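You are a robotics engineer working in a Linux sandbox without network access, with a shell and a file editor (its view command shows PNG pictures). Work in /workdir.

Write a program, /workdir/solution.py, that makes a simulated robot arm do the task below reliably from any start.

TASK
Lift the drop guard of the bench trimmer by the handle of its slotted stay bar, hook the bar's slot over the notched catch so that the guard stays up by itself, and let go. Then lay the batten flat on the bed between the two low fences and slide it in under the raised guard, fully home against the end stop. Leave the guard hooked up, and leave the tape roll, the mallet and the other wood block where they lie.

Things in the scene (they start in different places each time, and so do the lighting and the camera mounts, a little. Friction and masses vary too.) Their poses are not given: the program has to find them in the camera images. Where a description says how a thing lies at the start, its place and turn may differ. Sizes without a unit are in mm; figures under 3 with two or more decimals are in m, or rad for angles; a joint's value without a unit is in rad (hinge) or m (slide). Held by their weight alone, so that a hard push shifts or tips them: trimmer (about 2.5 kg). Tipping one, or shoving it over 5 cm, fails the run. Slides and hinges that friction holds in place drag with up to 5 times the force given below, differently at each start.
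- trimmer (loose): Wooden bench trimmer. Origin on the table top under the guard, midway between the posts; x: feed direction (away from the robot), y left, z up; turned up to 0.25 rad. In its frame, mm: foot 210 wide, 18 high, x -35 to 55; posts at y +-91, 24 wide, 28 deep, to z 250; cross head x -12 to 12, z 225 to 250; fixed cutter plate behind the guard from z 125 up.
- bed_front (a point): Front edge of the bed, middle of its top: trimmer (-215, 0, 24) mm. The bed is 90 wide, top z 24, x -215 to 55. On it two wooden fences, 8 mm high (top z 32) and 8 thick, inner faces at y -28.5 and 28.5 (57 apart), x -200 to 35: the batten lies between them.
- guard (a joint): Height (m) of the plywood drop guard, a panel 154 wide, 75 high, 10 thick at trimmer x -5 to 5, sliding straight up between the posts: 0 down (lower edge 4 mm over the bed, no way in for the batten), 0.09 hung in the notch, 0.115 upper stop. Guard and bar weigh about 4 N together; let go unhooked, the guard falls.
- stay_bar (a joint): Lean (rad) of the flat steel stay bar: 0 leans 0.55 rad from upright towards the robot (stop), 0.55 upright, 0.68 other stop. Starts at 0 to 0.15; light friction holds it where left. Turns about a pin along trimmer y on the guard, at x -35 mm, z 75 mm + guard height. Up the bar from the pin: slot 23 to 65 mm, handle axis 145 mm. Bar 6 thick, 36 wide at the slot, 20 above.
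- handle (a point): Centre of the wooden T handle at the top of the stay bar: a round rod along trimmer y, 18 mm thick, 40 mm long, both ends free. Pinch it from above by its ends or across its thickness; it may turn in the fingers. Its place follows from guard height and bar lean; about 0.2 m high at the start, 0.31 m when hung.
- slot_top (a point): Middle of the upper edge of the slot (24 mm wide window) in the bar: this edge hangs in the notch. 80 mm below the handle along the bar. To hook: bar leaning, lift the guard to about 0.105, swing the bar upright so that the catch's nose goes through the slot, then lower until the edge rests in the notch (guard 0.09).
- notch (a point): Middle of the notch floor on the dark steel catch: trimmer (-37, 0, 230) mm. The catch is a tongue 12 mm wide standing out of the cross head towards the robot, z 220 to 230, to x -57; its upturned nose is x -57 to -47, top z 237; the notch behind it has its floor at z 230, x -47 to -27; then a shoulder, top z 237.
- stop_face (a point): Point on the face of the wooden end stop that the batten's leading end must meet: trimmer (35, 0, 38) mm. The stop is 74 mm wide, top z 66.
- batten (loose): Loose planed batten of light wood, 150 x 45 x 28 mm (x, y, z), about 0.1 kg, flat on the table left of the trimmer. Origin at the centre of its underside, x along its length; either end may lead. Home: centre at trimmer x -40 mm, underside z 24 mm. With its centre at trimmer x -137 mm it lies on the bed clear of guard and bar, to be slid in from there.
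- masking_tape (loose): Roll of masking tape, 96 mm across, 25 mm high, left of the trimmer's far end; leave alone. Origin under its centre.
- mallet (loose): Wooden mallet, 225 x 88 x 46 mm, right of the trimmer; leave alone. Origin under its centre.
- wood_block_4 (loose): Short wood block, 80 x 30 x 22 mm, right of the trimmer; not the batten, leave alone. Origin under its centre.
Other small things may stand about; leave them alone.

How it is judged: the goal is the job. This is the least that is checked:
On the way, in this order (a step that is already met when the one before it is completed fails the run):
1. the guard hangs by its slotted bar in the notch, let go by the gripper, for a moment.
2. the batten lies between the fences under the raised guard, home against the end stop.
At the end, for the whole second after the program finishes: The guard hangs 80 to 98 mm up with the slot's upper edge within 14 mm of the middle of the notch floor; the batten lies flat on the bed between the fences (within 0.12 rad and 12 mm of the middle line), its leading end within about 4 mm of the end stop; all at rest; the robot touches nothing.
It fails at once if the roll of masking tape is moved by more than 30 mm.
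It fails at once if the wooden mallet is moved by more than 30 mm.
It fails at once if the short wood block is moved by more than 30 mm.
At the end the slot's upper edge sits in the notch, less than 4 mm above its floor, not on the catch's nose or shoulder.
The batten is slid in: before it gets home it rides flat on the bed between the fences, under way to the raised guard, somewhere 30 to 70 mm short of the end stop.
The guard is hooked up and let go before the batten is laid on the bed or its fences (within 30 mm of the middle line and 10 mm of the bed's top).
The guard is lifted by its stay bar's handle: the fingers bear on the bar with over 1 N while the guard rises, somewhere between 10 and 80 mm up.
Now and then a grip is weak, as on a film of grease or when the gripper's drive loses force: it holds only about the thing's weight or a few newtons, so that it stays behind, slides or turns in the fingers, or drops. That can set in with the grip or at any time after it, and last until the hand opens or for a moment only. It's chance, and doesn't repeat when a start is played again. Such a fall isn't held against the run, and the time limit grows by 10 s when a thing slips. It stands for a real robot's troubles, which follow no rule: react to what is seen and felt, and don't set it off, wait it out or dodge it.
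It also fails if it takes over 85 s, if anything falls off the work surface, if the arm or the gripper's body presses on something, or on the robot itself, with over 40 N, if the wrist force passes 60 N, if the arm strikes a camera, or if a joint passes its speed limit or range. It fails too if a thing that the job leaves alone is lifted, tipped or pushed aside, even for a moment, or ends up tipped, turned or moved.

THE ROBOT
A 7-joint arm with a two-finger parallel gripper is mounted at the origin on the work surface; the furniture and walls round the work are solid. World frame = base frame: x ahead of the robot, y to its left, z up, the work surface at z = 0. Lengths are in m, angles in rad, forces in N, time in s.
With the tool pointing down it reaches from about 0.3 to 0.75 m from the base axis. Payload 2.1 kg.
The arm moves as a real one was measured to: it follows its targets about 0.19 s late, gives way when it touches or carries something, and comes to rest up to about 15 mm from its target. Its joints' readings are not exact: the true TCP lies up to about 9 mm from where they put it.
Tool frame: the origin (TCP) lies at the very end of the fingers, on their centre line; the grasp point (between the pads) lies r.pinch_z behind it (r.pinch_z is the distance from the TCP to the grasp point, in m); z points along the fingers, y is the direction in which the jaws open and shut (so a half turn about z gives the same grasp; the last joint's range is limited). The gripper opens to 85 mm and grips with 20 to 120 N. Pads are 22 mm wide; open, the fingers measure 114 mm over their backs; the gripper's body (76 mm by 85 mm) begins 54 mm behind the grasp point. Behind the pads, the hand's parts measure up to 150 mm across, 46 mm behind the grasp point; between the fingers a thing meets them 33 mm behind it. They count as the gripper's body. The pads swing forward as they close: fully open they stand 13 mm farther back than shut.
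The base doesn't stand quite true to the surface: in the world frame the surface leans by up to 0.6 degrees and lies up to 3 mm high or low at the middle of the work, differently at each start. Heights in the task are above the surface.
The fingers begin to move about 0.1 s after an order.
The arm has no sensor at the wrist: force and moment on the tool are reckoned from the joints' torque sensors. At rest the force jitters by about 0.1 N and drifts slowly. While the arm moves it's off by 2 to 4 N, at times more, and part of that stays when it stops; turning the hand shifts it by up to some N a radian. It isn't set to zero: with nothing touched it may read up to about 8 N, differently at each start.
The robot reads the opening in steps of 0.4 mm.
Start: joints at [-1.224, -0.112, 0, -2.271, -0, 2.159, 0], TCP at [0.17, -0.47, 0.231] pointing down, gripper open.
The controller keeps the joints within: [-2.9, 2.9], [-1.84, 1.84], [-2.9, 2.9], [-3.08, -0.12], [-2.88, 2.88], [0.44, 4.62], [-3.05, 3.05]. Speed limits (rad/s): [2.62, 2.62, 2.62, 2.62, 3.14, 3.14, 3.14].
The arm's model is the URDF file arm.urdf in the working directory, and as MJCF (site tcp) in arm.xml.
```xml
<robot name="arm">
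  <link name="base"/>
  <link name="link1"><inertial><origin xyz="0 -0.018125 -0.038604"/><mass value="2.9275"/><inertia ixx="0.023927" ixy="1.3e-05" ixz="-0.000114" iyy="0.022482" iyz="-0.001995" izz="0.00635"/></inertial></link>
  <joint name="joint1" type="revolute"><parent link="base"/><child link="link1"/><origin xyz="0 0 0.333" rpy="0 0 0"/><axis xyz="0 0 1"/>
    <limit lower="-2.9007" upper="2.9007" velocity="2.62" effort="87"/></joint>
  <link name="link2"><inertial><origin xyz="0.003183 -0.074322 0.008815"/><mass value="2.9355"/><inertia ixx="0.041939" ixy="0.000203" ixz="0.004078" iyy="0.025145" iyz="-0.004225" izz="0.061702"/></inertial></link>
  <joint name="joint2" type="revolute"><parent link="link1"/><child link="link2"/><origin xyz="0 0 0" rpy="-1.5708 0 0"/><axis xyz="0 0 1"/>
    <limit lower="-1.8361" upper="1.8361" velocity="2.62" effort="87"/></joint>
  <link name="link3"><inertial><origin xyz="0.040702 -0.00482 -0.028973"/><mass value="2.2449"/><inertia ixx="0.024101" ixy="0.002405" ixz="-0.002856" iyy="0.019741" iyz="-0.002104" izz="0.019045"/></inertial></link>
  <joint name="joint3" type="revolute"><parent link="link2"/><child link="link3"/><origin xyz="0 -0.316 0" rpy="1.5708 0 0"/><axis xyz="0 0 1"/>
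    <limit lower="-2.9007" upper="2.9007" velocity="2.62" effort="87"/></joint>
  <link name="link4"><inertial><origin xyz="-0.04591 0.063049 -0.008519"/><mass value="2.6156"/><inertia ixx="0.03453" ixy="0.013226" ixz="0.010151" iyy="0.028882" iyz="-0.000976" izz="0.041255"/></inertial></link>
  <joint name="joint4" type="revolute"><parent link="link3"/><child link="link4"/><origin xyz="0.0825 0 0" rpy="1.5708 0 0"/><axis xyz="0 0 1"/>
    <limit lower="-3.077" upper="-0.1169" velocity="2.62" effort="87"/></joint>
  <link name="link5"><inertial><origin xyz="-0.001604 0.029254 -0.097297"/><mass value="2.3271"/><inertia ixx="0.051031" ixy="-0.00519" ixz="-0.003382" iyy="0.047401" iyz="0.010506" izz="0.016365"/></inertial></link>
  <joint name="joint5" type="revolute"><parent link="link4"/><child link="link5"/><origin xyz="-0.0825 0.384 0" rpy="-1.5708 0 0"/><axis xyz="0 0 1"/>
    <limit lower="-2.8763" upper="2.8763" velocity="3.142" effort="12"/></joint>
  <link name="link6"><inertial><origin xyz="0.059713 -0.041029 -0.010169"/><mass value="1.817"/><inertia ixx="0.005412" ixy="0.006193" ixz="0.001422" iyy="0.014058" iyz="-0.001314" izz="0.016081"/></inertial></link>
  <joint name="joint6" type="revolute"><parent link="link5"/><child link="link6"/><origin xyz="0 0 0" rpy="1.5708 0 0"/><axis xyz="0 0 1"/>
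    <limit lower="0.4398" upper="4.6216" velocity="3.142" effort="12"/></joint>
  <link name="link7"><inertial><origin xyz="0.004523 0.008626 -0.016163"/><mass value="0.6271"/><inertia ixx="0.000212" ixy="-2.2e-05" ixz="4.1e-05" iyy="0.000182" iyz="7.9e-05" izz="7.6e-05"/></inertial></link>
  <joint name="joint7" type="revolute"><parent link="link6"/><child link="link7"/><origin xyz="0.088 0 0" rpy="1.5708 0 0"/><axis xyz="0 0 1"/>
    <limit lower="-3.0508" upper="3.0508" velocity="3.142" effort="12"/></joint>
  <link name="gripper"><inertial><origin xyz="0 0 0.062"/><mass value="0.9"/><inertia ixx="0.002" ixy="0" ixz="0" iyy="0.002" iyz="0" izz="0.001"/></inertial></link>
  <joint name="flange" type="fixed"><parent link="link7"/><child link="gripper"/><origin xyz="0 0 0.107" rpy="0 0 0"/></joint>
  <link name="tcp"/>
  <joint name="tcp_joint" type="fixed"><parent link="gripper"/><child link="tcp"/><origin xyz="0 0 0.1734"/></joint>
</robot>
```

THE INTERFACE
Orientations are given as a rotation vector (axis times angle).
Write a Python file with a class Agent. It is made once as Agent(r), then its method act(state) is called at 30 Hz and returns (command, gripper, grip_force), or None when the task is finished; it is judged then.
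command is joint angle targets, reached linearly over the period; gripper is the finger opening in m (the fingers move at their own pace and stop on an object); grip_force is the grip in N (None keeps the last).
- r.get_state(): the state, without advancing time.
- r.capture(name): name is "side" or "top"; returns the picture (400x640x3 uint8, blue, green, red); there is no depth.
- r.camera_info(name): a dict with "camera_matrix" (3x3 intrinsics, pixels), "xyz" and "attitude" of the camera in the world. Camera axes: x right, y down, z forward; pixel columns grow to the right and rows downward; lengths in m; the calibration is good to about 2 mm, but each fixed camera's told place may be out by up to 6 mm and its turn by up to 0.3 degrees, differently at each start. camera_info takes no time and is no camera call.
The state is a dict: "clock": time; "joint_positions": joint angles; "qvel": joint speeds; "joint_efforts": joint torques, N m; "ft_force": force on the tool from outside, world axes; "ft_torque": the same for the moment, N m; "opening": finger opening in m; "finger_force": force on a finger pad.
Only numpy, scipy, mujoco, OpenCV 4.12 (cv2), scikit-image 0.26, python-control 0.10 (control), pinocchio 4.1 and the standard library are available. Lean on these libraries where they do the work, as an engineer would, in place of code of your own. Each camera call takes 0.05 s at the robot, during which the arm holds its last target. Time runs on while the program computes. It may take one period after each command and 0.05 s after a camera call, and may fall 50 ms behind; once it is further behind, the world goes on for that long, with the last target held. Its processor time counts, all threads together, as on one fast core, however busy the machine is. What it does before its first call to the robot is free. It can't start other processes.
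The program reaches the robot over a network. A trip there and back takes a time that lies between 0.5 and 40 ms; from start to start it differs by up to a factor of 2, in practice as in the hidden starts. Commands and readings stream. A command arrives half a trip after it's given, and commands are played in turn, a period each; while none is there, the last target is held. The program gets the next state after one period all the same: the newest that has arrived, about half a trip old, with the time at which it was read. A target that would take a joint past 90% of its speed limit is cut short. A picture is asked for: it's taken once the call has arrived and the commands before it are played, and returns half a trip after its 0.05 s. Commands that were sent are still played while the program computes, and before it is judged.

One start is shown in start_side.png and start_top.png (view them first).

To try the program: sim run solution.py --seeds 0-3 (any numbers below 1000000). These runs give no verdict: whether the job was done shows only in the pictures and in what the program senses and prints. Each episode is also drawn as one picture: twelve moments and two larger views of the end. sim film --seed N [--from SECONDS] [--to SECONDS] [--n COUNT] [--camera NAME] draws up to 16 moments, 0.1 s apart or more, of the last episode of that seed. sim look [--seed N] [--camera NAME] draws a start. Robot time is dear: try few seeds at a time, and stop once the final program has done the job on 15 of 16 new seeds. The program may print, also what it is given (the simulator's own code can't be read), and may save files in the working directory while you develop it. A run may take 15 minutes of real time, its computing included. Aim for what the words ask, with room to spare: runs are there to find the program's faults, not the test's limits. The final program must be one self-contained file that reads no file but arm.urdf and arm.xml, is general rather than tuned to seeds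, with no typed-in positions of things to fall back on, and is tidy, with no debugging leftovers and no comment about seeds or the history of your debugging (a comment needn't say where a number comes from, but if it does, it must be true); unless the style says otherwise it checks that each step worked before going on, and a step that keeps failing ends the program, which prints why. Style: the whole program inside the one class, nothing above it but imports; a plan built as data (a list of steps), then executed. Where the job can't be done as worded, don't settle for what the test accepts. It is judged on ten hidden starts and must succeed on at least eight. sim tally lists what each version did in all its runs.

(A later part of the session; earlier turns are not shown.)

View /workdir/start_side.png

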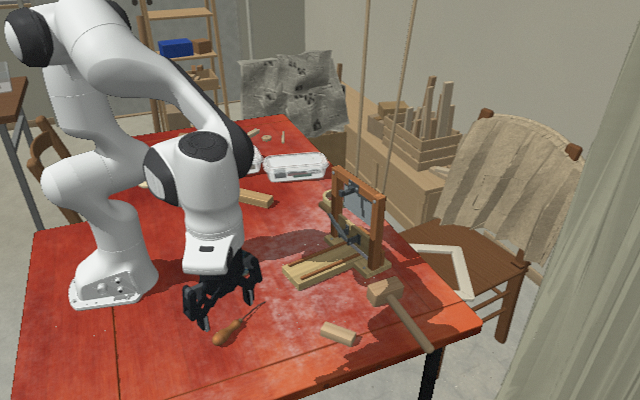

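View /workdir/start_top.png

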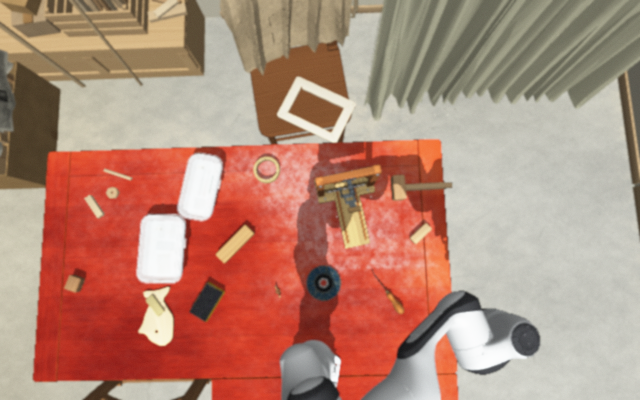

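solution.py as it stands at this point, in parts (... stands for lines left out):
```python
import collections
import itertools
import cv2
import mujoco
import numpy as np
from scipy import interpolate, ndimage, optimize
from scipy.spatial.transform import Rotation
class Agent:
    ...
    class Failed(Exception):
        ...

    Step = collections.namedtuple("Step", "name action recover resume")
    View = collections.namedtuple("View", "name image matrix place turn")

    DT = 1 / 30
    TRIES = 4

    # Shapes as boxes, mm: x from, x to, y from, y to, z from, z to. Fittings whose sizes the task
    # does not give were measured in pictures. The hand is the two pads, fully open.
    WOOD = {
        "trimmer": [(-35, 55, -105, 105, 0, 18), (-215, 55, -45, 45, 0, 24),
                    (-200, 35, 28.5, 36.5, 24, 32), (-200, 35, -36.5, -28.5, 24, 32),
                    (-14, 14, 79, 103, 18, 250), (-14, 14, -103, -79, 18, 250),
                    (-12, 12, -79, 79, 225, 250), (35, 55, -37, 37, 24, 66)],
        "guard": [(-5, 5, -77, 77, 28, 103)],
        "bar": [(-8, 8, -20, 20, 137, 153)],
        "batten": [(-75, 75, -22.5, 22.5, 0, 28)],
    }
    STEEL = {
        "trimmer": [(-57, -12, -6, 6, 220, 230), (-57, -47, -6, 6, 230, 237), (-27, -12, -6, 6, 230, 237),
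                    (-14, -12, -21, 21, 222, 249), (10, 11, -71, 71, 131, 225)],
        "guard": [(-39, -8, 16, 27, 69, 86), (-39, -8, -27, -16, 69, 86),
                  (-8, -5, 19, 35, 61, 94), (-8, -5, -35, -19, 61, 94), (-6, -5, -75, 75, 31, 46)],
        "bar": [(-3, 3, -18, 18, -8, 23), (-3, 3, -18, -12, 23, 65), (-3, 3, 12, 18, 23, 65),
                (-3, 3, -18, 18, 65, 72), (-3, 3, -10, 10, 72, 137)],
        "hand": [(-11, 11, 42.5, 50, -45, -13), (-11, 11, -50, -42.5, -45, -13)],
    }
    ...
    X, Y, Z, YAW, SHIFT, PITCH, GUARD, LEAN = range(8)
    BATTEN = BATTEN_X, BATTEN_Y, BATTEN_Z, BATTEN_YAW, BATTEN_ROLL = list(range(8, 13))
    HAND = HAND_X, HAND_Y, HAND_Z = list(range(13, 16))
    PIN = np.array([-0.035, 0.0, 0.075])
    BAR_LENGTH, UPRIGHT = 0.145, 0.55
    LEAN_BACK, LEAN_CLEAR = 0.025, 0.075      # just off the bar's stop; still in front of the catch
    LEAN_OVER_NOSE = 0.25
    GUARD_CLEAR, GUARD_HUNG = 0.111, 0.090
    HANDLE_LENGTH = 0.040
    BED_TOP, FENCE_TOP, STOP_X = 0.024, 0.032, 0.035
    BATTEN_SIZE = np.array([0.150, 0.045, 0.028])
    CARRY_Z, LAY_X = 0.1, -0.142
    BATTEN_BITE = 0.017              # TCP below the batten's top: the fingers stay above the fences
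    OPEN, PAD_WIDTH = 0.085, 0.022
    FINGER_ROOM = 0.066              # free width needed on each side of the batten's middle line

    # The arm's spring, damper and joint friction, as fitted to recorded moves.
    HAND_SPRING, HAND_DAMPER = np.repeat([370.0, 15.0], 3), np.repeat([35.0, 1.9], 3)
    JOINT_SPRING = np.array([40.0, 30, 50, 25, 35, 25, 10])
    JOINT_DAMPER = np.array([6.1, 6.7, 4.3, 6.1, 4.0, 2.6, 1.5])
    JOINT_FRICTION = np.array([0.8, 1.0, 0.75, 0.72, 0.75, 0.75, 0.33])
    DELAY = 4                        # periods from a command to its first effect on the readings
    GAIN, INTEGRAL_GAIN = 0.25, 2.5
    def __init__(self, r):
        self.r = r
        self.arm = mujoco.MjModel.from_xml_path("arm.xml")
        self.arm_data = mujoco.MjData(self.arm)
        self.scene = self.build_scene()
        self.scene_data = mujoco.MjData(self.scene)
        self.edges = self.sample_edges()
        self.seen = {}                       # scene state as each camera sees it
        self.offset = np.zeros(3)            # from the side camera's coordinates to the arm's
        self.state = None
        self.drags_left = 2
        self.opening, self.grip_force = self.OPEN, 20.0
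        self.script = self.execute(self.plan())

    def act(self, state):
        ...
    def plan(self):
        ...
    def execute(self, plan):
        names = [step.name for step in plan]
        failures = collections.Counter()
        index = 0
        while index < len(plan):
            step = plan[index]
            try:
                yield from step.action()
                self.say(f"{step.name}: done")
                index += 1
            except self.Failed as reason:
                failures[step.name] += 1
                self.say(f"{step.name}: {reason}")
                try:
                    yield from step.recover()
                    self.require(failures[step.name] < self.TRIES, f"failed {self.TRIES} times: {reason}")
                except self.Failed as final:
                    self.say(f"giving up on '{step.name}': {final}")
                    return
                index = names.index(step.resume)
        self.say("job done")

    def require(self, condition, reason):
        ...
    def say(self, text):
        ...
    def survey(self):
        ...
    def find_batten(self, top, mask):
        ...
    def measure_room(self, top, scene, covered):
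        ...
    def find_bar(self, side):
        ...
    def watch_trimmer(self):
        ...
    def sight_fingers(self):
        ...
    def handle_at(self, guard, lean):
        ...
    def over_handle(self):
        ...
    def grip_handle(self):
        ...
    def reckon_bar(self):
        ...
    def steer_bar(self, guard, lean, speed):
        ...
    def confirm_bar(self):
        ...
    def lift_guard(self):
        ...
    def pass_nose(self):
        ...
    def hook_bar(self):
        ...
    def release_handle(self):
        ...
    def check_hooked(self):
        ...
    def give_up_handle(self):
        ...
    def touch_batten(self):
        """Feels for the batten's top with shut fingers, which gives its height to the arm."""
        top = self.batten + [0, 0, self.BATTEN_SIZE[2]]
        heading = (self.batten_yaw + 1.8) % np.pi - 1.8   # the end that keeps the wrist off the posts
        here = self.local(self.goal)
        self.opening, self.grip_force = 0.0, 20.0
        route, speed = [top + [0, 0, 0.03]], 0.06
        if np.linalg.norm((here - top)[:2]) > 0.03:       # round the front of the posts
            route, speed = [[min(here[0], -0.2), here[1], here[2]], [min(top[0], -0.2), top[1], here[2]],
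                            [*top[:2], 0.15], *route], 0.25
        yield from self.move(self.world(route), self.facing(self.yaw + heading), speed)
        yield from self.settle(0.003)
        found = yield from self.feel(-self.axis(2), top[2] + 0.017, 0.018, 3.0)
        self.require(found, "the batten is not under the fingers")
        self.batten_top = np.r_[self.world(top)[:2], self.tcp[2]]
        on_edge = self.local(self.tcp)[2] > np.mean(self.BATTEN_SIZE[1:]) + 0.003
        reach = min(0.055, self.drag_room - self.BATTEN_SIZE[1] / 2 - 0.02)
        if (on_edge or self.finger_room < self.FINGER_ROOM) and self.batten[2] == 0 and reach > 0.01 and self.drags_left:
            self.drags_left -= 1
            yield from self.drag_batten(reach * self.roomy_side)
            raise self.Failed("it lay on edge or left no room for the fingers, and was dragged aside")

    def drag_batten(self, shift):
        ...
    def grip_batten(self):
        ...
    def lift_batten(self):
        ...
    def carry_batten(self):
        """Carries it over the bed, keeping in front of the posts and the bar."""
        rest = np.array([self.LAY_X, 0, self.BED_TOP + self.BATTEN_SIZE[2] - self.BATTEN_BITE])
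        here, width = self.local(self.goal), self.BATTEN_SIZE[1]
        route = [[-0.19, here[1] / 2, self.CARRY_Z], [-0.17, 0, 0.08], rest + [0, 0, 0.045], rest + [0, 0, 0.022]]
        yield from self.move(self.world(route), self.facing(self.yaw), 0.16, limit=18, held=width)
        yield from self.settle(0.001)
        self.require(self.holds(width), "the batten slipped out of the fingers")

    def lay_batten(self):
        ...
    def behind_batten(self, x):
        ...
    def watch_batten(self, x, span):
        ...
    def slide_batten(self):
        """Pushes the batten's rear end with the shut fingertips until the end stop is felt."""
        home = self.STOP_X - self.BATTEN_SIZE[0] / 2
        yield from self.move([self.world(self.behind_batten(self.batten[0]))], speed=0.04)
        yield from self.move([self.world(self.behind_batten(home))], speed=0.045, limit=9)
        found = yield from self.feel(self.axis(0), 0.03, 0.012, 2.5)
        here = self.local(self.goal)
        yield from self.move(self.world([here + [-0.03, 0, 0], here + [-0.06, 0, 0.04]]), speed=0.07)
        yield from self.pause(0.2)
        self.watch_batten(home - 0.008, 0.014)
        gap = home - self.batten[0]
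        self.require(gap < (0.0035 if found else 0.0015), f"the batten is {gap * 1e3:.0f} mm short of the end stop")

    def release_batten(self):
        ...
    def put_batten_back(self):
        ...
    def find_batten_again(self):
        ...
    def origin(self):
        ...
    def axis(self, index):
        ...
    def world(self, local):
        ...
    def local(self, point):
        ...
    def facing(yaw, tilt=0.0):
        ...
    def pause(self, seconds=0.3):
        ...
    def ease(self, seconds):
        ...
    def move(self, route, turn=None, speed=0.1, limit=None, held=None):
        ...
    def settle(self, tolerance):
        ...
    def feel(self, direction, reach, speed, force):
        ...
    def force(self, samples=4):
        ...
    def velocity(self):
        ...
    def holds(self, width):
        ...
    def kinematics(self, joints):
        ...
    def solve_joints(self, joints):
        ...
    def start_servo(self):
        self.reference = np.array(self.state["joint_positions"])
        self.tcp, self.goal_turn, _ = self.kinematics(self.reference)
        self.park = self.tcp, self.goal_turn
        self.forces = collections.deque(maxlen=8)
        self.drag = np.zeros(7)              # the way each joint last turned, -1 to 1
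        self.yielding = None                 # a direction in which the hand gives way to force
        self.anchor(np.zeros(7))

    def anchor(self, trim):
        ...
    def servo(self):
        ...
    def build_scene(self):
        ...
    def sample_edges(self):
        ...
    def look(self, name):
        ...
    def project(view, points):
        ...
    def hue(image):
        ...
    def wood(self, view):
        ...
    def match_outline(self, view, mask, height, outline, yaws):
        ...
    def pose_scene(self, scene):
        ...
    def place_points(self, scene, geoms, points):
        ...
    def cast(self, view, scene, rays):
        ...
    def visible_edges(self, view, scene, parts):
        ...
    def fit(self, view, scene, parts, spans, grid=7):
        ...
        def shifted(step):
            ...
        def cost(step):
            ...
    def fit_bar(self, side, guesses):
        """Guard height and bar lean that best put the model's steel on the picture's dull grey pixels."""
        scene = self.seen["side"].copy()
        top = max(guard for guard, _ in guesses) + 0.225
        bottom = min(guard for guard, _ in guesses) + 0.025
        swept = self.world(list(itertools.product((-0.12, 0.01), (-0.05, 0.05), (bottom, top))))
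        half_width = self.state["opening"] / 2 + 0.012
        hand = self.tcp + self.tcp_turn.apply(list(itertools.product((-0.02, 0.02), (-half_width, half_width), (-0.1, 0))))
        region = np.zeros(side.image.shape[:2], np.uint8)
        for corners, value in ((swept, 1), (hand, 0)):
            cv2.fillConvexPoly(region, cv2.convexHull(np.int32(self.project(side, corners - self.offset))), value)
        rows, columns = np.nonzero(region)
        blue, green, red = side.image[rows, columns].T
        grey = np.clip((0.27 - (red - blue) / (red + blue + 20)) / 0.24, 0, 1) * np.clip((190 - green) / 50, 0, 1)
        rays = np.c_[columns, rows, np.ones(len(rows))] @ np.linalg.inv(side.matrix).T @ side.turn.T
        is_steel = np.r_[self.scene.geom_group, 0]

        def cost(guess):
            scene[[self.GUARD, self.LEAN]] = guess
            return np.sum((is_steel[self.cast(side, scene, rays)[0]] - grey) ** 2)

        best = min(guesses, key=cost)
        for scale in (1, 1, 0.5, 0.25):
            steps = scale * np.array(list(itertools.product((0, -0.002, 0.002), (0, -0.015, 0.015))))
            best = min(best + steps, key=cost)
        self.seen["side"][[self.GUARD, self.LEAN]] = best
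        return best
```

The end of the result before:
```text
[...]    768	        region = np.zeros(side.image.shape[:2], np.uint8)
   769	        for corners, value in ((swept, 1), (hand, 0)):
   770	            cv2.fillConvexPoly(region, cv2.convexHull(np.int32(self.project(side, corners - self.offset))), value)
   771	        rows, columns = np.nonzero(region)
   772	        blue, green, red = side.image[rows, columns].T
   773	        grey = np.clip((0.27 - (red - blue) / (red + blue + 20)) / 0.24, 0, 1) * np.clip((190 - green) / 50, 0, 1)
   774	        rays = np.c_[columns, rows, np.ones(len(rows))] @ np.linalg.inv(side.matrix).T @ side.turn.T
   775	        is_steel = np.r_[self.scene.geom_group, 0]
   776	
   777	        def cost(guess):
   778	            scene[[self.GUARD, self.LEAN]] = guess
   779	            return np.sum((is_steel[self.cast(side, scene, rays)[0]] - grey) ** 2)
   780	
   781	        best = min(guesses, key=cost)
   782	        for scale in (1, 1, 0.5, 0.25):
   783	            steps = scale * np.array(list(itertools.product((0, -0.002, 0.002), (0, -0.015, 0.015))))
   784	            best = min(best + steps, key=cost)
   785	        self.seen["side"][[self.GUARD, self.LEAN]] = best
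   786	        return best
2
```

```bash
cd /workdir; python - <<'E'
s=open('solution.py').read()
def rep(a,b,n=1):
    global s
    assert s.count(a)>=1,a
    s=s.replace(a,b)
rep('''Fittings whose sizes the task
    # does not give were measured in pictures. The hand is the two pads, fully open.''','''The small fittings' sizes are
    # estimates from pictures. The hand is the two pads, fully open.''')
rep("# The arm's spring, damper and joint friction, as fitted to recorded moves.","# A rough model of the arm's springs, dampers and joint friction, used to predict its lag.")
rep('''        self.state = None
        self.drags_left = 2
''','''        self.yaw = self.sight = None         # the trimmer's heading; the side camera's line of sight
        self.guard = self.lean = self.tcp_from_handle = None
        self.batten = self.batten_yaw = self.batten_top = self.gap = None
        self.finger_room = self.drag_room = self.roomy_side = None
        self.background = None               # the first top picture, without the batten
        self.drags_left = 2
        self.state = None
''')
rep('''        self.yielding = None                 # a direction in which the hand gives way to force
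''','''        self.yielding = None                 # a direction in which the hand gives way to force
        self.free_force = None               # the force reading at which it does not give way
''')
rep("self.drag ","self.turning "); rep("self.drag)","self.turning)") if "self.drag)" in s else None
rep("self.turning = np.zeros(7)              #","self.turning = np.zeros(7)           #")
rep('''        gap = home - self.batten[0]
        self.require(gap < (0.0035 if found else 0.0015), f"the batten is {gap * 1e3:.0f} mm short of the end stop")''','''        self.gap = home - self.batten[0]
        self.require(self.gap < (0.0035 if found else 0.0015),
                     f"the batten is {self.gap * 1e3:.0f} mm short of the end stop")''')
rep('''self.say("job done")''','''self.say(f"job done: guard seen {self.guard * 1e3:.0f} mm up, bar at {self.lean:.2f} rad, batten "
                 f"{self.gap * 1e3:.1f} mm from the stop and {self.batten[1] * 1e3:.1f} mm off the middle line")''')
rep("limit=18, held","limit=25, held")
rep('''        hand = self.tcp + self.tcp_turn.apply(list(itertools.product((-0.02, 0.02), (-half_width, half_width), (-0.1, 0))))
''','''        hand = self.tcp + self.tcp_turn.apply(
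            list(itertools.product((-0.02, 0.02), (-half_width, half_width), (-0.1, 0))))
''')
rep('''        if (on_edge or self.finger_room < self.FINGER_ROOM) and self.batten[2] == 0 and reach > 0.01 and self.drags_left:
''','''        awkward = self.batten[2] == 0 and (on_edge or self.finger_room < self.FINGER_ROOM)
        if awkward and reach > 0.01 and self.drags_left:
''')
open('solution.py','w').write(s)
E
awk 'length>120' solution.py; grep -n "turning\|self.drag" solution.py; sed -n 252,565p solution.py
```

```bash
cd /workdir; sim run solution.py --seeds 100-103 | grep -v ": done$" | tee dev/final1.txt
```

```text
87:        self.finger_room = self.drag_room = self.roomy_side = None
89:        self.drags_left = 2
213:        _, self.drag_room, side = max(rooms)
380:        reach = min(0.055, self.drag_room - self.BATTEN_SIZE[1] / 2 - 0.02)
382:        if awkward and reach > 0.01 and self.drags_left:
383:            self.drags_left -= 1
384:            yield from self.drag_batten(reach * self.roomy_side)
598:        self.turning = np.zeros(7)           # the way each joint last turned, -1 to 1
633:        self.turning = np.clip(self.turning + (self.reference - previous) / 0.001, -1, 1)
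634:        friction = np.linalg.solve(spring, 0.8 * self.turning * self.JOINT_FRICTION)
    def over_handle(self):
        return self.world(self.handle_at(self.guard, self.lean) + [0, 0, 0.03])

    def grip_handle(self):
        """Pinches the handle by its ends, yielding sideways so that it centres the hand."""
        pinch = self.handle_at(self.guard, self.lean) - [0, 0, self.r.pinch_z + 0.002]
        yield from self.move([self.over_handle()], speed=0.1)
        self.opening, self.grip_force = 0.075, 20.0       # light, so that the handle can turn
        yield from self.move([self.world(pinch)], speed=0.05, limit=8)
        yield from self.settle(0.0015)
        trim, self.free_force, self.yielding = self.trim, self.force(), self.axis(1)
        for opening in np.arange(self.opening, self.HANDLE_LENGTH - 0.005, -0.001):
            self.opening = opening
            yield
        self.opening = 0.0
        yield from self.pause(0.5)
        self.anchor(trim)
        self.require(self.holds(self.HANDLE_LENGTH), "the fingers missed the handle")
        self.offset += self.sight * self.local(self.tcp)[1] / (self.sight @ self.axis(1))
        leans = self.lean + np.arange(-0.06, 0.07, 0.03)
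        _, self.lean = self.fit_bar(self.watch_trimmer(), [(self.guard, lean) for lean in leans])
        self.tcp_from_handle = self.tcp - self.world(self.handle_at(self.guard, self.lean))

    def reckon_bar(self):
        """Guard height and bar lean as they follow from where the hand is."""
        x, _, z = self.local(self.tcp - self.tcp_from_handle) - self.PIN
        angle = np.arcsin(x / self.BAR_LENGTH)
        self.guard, self.lean = z - self.BAR_LENGTH * np.cos(angle), self.UPRIGHT + angle

    def steer_bar(self, guard, lean, speed):
        """Takes the held handle to a guard height and bar lean, minding the grip and the force."""
        start, goal = np.array([self.guard, self.lean]), np.array([guard, lean])
        trim = self.trim
        for share in self.ease(np.linalg.norm(self.handle_at(*goal) - self.handle_at(*start)) / speed):
            self.guard, self.lean = start + share * (goal - start)
            self.goal = self.world(self.handle_at(self.guard, self.lean)) + self.tcp_from_handle
            yield
            self.require(self.holds(self.HANDLE_LENGTH), "the handle slipped out of the fingers")
            force = self.force() - self.free_force
            if abs(force @ self.axis(0)) > 10 or abs(force[2]) > 13:
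                self.anchor(trim)
                self.reckon_bar()
                raise self.Failed("the bar is obstructed")

    def confirm_bar(self):
        """Requires the guard and the bar to be seen where the hand should have taken them."""
        yield from self.settle(0.0015)
        self.seen["side"][[self.GUARD, self.LEAN]] = self.guard, self.lean
        side = self.watch_trimmer()
        self.reckon_bar()
        guard, lean = self.fit_bar(side, list(itertools.product(
            np.arange(0.078, 0.116, 0.004), self.lean + np.arange(-0.12, 0.13, 0.03))))
        self.require(guard > self.GUARD_CLEAR - 0.005 and abs(lean - self.lean) < 0.06,
                     f"the handle slid in the fingers: guard {guard * 1e3:.0f} mm up, bar at {lean:.2f} rad")

    def lift_guard(self):
        """Leans the bar back first and eases it forward while lifting: the handle's friction in the
        fingers then offsets the slanted bar's pull, which could otherwise drag the trimmer."""
        hanging = self.guard > 0
        if not hanging and self.lean > self.LEAN_BACK + 0.015:
            trim = self.trim
            yield from self.steer_bar(0.0, self.LEAN_BACK, 0.015)
            yield from self.pause(0.4)
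            self.anchor(trim)
            self.reckon_bar()
            yield from self.pause(0.2)
        yield from self.steer_bar(self.GUARD_CLEAR, self.lean if hanging else self.LEAN_CLEAR, 0.045)
        yield from self.confirm_bar()

    def pass_nose(self):
        """Swings only as far as brings the slot's edge over the nose, so that a miss stays harmless."""
        if self.lean < self.LEAN_OVER_NOSE:
            yield from self.steer_bar(self.GUARD_CLEAR, self.LEAN_OVER_NOSE, 0.025)
            yield from self.confirm_bar()

    def hook_bar(self):
        yield from self.steer_bar(self.GUARD_CLEAR, self.UPRIGHT, 0.035)
        yield from self.settle(0.0015)
        found = yield from self.feel(-self.axis(2), self.GUARD_CLEAR - self.GUARD_HUNG + 0.01, 0.015, 4.0)
        self.require(found, "the slot's edge did not meet the catch")

    def release_handle(self):
        self.anchor(np.zeros(7))
        yield from self.pause(0.2)
        self.opening = self.OPEN
        yield from self.pause(0.5)
        self.yielding = None
        self.anchor(np.zeros(7))
        yield from self.move([self.goal + [0, 0, 0.05]], speed=0.07)
        self.require(self.holds(self.OPEN), "the fingers did not open")

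    def check_hooked(self):
        yield from self.pause(0.2)
        self.find_bar(self.watch_trimmer())
        self.require(-0.008 < self.guard - self.GUARD_HUNG < 0.004 and abs(self.lean - self.UPRIGHT) < 0.14,
                     f"not in the notch: guard {self.guard * 1e3:.0f} mm up, bar at {self.lean:.2f} rad")

    def give_up_handle(self):
        """Sets the guard down if it is still held, lets go and looks where the handle is."""
        if self.yielding is not None and self.holds(self.HANDLE_LENGTH):
            try:
                if self.LEAN_CLEAR < self.lean < self.LEAN_OVER_NOSE + 0.05:
                    yield from self.steer_bar(self.guard, self.LEAN_CLEAR, 0.04)
                yield from self.feel(-self.axis(2), max(self.guard, 0), 0.04, 5.0)
            except self.Failed as reason:
                self.say(f"setting the guard down: {reason}")
        yield from self.release_handle()
        yield from self.pause(0.2)
        self.find_bar(self.watch_trimmer())

    # ------------------------------------------------------------------ steps: the batten

    def touch_batten(self):
        """Feels for the batten's top with shut fingers, which gives its height to the arm."""
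        top = self.batten + [0, 0, self.BATTEN_SIZE[2]]
        heading = (self.batten_yaw + 1.8) % np.pi - 1.8   # the end that keeps the wrist off the posts
        here = self.local(self.goal)
        self.opening, self.grip_force = 0.0, 20.0
        route, speed = [top + [0, 0, 0.03]], 0.06
        if np.linalg.norm((here - top)[:2]) > 0.03:       # round the front of the posts
            route, speed = [[min(here[0], -0.2), here[1], here[2]], [min(top[0], -0.2), top[1], here[2]],
                            [*top[:2], 0.15], *route], 0.25
        yield from self.move(self.world(route), self.facing(self.yaw + heading), speed)
        yield from self.settle(0.003)
        found = yield from self.feel(-self.axis(2), top[2] + 0.017, 0.018, 3.0)
        self.require(found, "the batten is not under the fingers")
        self.batten_top = np.r_[self.world(top)[:2], self.tcp[2]]
        on_edge = self.local(self.tcp)[2] > np.mean(self.BATTEN_SIZE[1:]) + 0.003
        reach = min(0.055, self.drag_room - self.BATTEN_SIZE[1] / 2 - 0.02)
        awkward = self.batten[2] == 0 and (on_edge or self.finger_room < self.FINGER_ROOM)
        if awkward and reach > 0.01 and self.drags_left:
            self.drags_left -= 1
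            yield from self.drag_batten(reach * self.roomy_side)
            raise self.Failed("it lay on edge or left no room for the fingers, and was dragged aside")

    def drag_batten(self, shift):
        """Drags the batten by pressing lightly on its top. One that lies on edge falls flat."""
        start, trim = self.goal, self.trim
        self.free_force, self.yielding = self.force() + [0, 0, 4.0], self.axis(2)
        yield from self.pause(0.4)
        yield from self.move([start + shift], speed=0.04)
        yield from self.pause(0.2)
        self.yielding = None
        self.anchor(trim)
        yield from self.move([self.goal + [0, 0, 0.03]], speed=0.06)

    def grip_batten(self):
        yield from self.move([self.batten_top + [0, 0, 0.007]], speed=0.02)
        self.opening = 0.065
        yield from self.pause(0.5)
        yield from self.move([self.batten_top - [0, 0, self.BATTEN_BITE]], speed=0.03, limit=8)
        yield from self.settle(0.001)
        self.opening, self.grip_force = 0.0, 50.0
        yield from self.pause(0.6)
        self.require(self.holds(self.BATTEN_SIZE[1]), "the fingers missed the batten")

    def lift_batten(self):
        """Lifts it just high enough to clear the clutter."""
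        here = self.local(self.goal)
        yield from self.move([self.world([*here[:2], self.CARRY_Z])], speed=0.09, held=self.BATTEN_SIZE[1])
        self.require(self.state["finger_force"] > self.grip_force / 2, "the grip has gone weak")

    def carry_batten(self):
        """Carries it over the bed, keeping in front of the posts and the bar."""
        rest = np.array([self.LAY_X, 0, self.BED_TOP + self.BATTEN_SIZE[2] - self.BATTEN_BITE])
        here, width = self.local(self.goal), self.BATTEN_SIZE[1]
        route = [[-0.19, here[1] / 2, self.CARRY_Z], [-0.17, 0, 0.08], rest + [0, 0, 0.045], rest + [0, 0, 0.022]]
        yield from self.move(self.world(route), self.facing(self.yaw), 0.16, limit=25, held=width)
        yield from self.settle(0.001)
        self.require(self.holds(width), "the batten slipped out of the fingers")

    def lay_batten(self):
        found = yield from self.feel(-self.axis(2), 0.034, 0.014, 3.0)
        self.opening = 0.065
        yield from self.pause(0.4)
        here, behind = self.local(self.goal), self.behind_batten(self.LAY_X)
        route = [here + [0, 0, 0.05], behind + [0, 0, 0.05], behind + [0, 0, 0.025]]
        yield from self.move(self.world(route), self.facing(self.yaw, 0.25), 0.1)
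        self.require(found, "the batten did not meet the bed")
        self.opening, self.grip_force = 0.0, 20.0
        yield from self.pause(0.2)
        self.watch_batten(self.LAY_X, 0.018)

    def behind_batten(self, x):
        return np.array([x - self.BATTEN_SIZE[0] / 2 - self.PAD_WIDTH / 2 - 0.015, 0, self.BED_TOP + 0.013])

    def watch_batten(self, x, span):
        """Measures the batten on the bed: it must lie flat, not with an edge up on either fence."""
        self.seen["side"][self.BATTEN] = x, 0, self.BED_TOP, 0, 0
        side, fits = self.watch_trimmer(), []
        for fence in (0, 1, -1):
            scene = self.seen["side"].copy()
            scene[self.BATTEN] = x, 0.012 * fence, self.BED_TOP + 0.0045 * abs(fence), 0, 0.2 * fence
            spans = {self.BATTEN_X: span, self.BATTEN_Y: 0.006, self.BATTEN_YAW: 0.04}
            fits.append(self.fit(side, scene, ["batten"], spans))
        scene, quality = max(fits, key=lambda fit: fit[1])
        self.batten = scene[self.BATTEN[:3]]
        self.require(quality > 0.3, "the batten does not show on the bed")
        if scene[self.BATTEN_ROLL] * self.batten[1] > 0.2 * 0.005:
            self.offset -= self.axis(1) * np.clip(self.batten[1], -0.007, 0.007)
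            raise self.Failed("the batten lies on a fence")

    def slide_batten(self):
        """Pushes the batten's rear end with the shut fingertips until the end stop is felt."""
        home = self.STOP_X - self.BATTEN_SIZE[0] / 2
        yield from self.move([self.world(self.behind_batten(self.batten[0]))], speed=0.04)
        yield from self.move([self.world(self.behind_batten(home))], speed=0.045, limit=9)
        found = yield from self.feel(self.axis(0), 0.03, 0.012, 2.5)
        here = self.local(self.goal)
        yield from self.move(self.world([here + [-0.03, 0, 0], here + [-0.06, 0, 0.04]]), speed=0.07)
        yield from self.pause(0.2)
        self.watch_batten(home - 0.008, 0.014)
        self.gap = home - self.batten[0]
        self.require(self.gap < (0.0035 if found else 0.0015),
                     f"the batten is {self.gap * 1e3:.0f} mm short of the end stop")

    def release_batten(self):
        """Puts the batten down if it is still held, and raises the open hand above it."""
        if self.holds(self.BATTEN_SIZE[1]):
            yield from self.feel(-self.axis(2), self.CARRY_Z + 0.01, 0.04, 3.0)
        self.opening = 0.065
        yield from self.pause(0.4)
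        here = self.local(self.goal)
        yield from self.move([self.world([*here[:2], max(here[2], self.CARRY_Z)])], speed=0.1)

    def put_batten_back(self):
        """A batten that is put back stays where it was; one that has dropped must be looked for."""
        yield from self.release_batten() if self.holds(self.BATTEN_SIZE[1]) else self.find_batten_again()

    def find_batten_again(self):
        """Clears the top camera's view and looks for wood where the first picture had none."""
        yield from self.release_batten()
        here = self.local(self.goal)
        place, turn = self.park
        yield from self.move([self.world([-0.25, here[1], 0.2]), self.world([-0.25, 0, 0.25]), place], turn, 0.35)
        yield from self.pause(0.4)
        top = self.look("top")
        self.seen["top"][self.SHIFT] = self.seen["side"][self.SHIFT]
        changed = np.clip(np.abs(top.image - self.background).max(axis=2) / 8 - 0.5, 0, 1)
        self.find_batten(top, self.wood(top) * changed)

    # ------------------------------------------------------------------ frames

    def origin(self):
        return self.seen["side"][:3] + self.seen["side"][self.SHIFT] * self.axis(0) + self.offset

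    def axis(self, index):
        return Rotation.from_euler("z", self.yaw).as_matrix()[:, index]

    def world(self, local):
        return self.origin() + Rotation.from_euler("z", self.yaw).apply(local)

    def local(self, point):
        return Rotation.from_euler("z", -self.yaw).apply(point - self.origin())

    @staticmethod
    def facing(yaw, tilt=0.0):
        """The tool pointing down, jaws across the heading `yaw`, fingertips leading by `tilt`."""
        return Rotation.from_euler("xyz", [np.pi, -tilt, yaw])

    # ------------------------------------------------------------------ motions

    def pause(self, seconds=0.3):
        for _ in range(round(seconds / self.DT)):
            yield

    def ease(self, seconds):
        time = np.linspace(0, 1, round(max(seconds, 0.3) / self.DT) + 1)[1:]
        return time * time * (3 - 2 * time)

    def move(self, route, turn=None, speed=0.1, limit=None, held=None):
        """Follows the Bezier curve over `route`; fails on a force over `limit` or a lost grip."""
        points = np.vstack([self.goal, route])
        curve = interpolate.BPoly(points[:, None], [0, 1])(np.linspace(0, 1, 40))
        along = np.r_[0, np.cumsum(np.linalg.norm(np.diff(curve, axis=0), axis=1) + 1e-9)]
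        path = interpolate.make_interp_spline(along / along[-1], curve, k=1)
        first = self.goal_turn
        swing = np.zeros(3) if turn is None else (turn * first.inv()).as_rotvec()
        if along[-1] < 0.001 and np.linalg.norm(swing) < 0.01:
            return
        trim, free = self.trim, self.force()
        for share in self.ease(max(along[-1] / speed, np.linalg.norm(swing) / 0.7)):
            self.goal = path(share)
            self.goal_turn = Rotation.from_rotvec((1 - (1 - share) ** 2) * swing) * first
            yield
            if limit and np.linalg.norm(self.force() - free) > limit:
                self.anchor(trim)
                raise self.Failed("the hand ran into something")
            self.require(not held or self.holds(held), "the batten slipped out of the fingers")

    def settle(self, tolerance):
        """Waits, for a second at most, until the TCP is at rest near its goal."""
        for _ in self.pause(1.0):
            yield
            error = self.goal - self.tcp
            if self.yielding is not None:
                error -= self.yielding * (self.yielding @ error)
            if np.linalg.norm(error) < tolerance and np.linalg.norm(self.velocity()) < 0.005:
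                return

    def feel(self, direction, reach, speed, force):
        """Creeps along `direction`; returns whether something stopped the hand within `reach`."""
        start, trim, free = self.goal.copy(), self.trim, self.force()
        for travel in np.arange(0, reach + 0.3 * speed, speed * self.DT):
            self.goal = start + direction * min(travel, reach)
            yield
            resistance = (free - self.force(2)) @ direction
            stalled = travel > 0.35 * speed and self.velocity() @ direction < 0.4 * speed
            if resistance > force + 5 or (stalled and resistance > force):
                self.anchor(trim)
                return True
        return False

    def force(self, samples=4):
```

```text
seed 100: ran (43.74 s, 1.38 s of it while the program computed)
  peaks (forces smoothed over 0.04 s; joint_speed as a share of its limit): {'wrist_N': 6.55, 'joint_speed': 0.55}
  printed:
    [ 42.2 s] job done: guard seen 89 mm up, bar at 0.55 rad, batten -0.3 mm from the stop and 0.9 mm off the middle line
seed 101: ran (42.13 s, 1.38 s of it while the program computed)
  peaks (forces smoothed over 0.04 s; joint_speed as a share of its limit): {'wrist_N': 6.08, 'joint_speed': 0.33}
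  printed:
    [ 40.6 s] job done: guard seen 90 mm up, bar at 0.56 rad, batten 1.0 mm from the stop and 1.3 mm off the middle line
seed 102: ran (54.84 s, 1.38 s of it while the program computed)
  peaks (forces smoothed over 0.04 s; joint_speed as a share of its limit): {'wrist_N': 9.51, 'joint_speed': 0.31}
  printed:
    [ 28.2 s] lift batten: the grip has gone weak
    [ 53.2 s] job done: guard seen 90 mm up, bar at 0.55 rad, batten 3.0 mm from the stop and -2.4 mm off the middle line
seed 103: ran (41.75 s, 1.44 s of it while the program computed)
  peaks (forces smoothed over 0.04 s; joint_speed as a share of its limit): {'wrist_N': 8.04, 'joint_speed': 0.4}
  printed:
    [ 40.2 s] job done: guard seen 90 mm up, bar at 0.55 rad, batten 0.5 mm from the stop and -1.0 mm off the middle line
seed 100 drawn, picture: /workdir/pics/film_41_100.png
seed 101 drawn, picture: /workdir/pics/film_41_101.png
seed 102 drawn, picture: /workdir/pics/film_41_102.png
seed 103 drawn, picture: /workdir/pics/film_41_103.png
4 run
```

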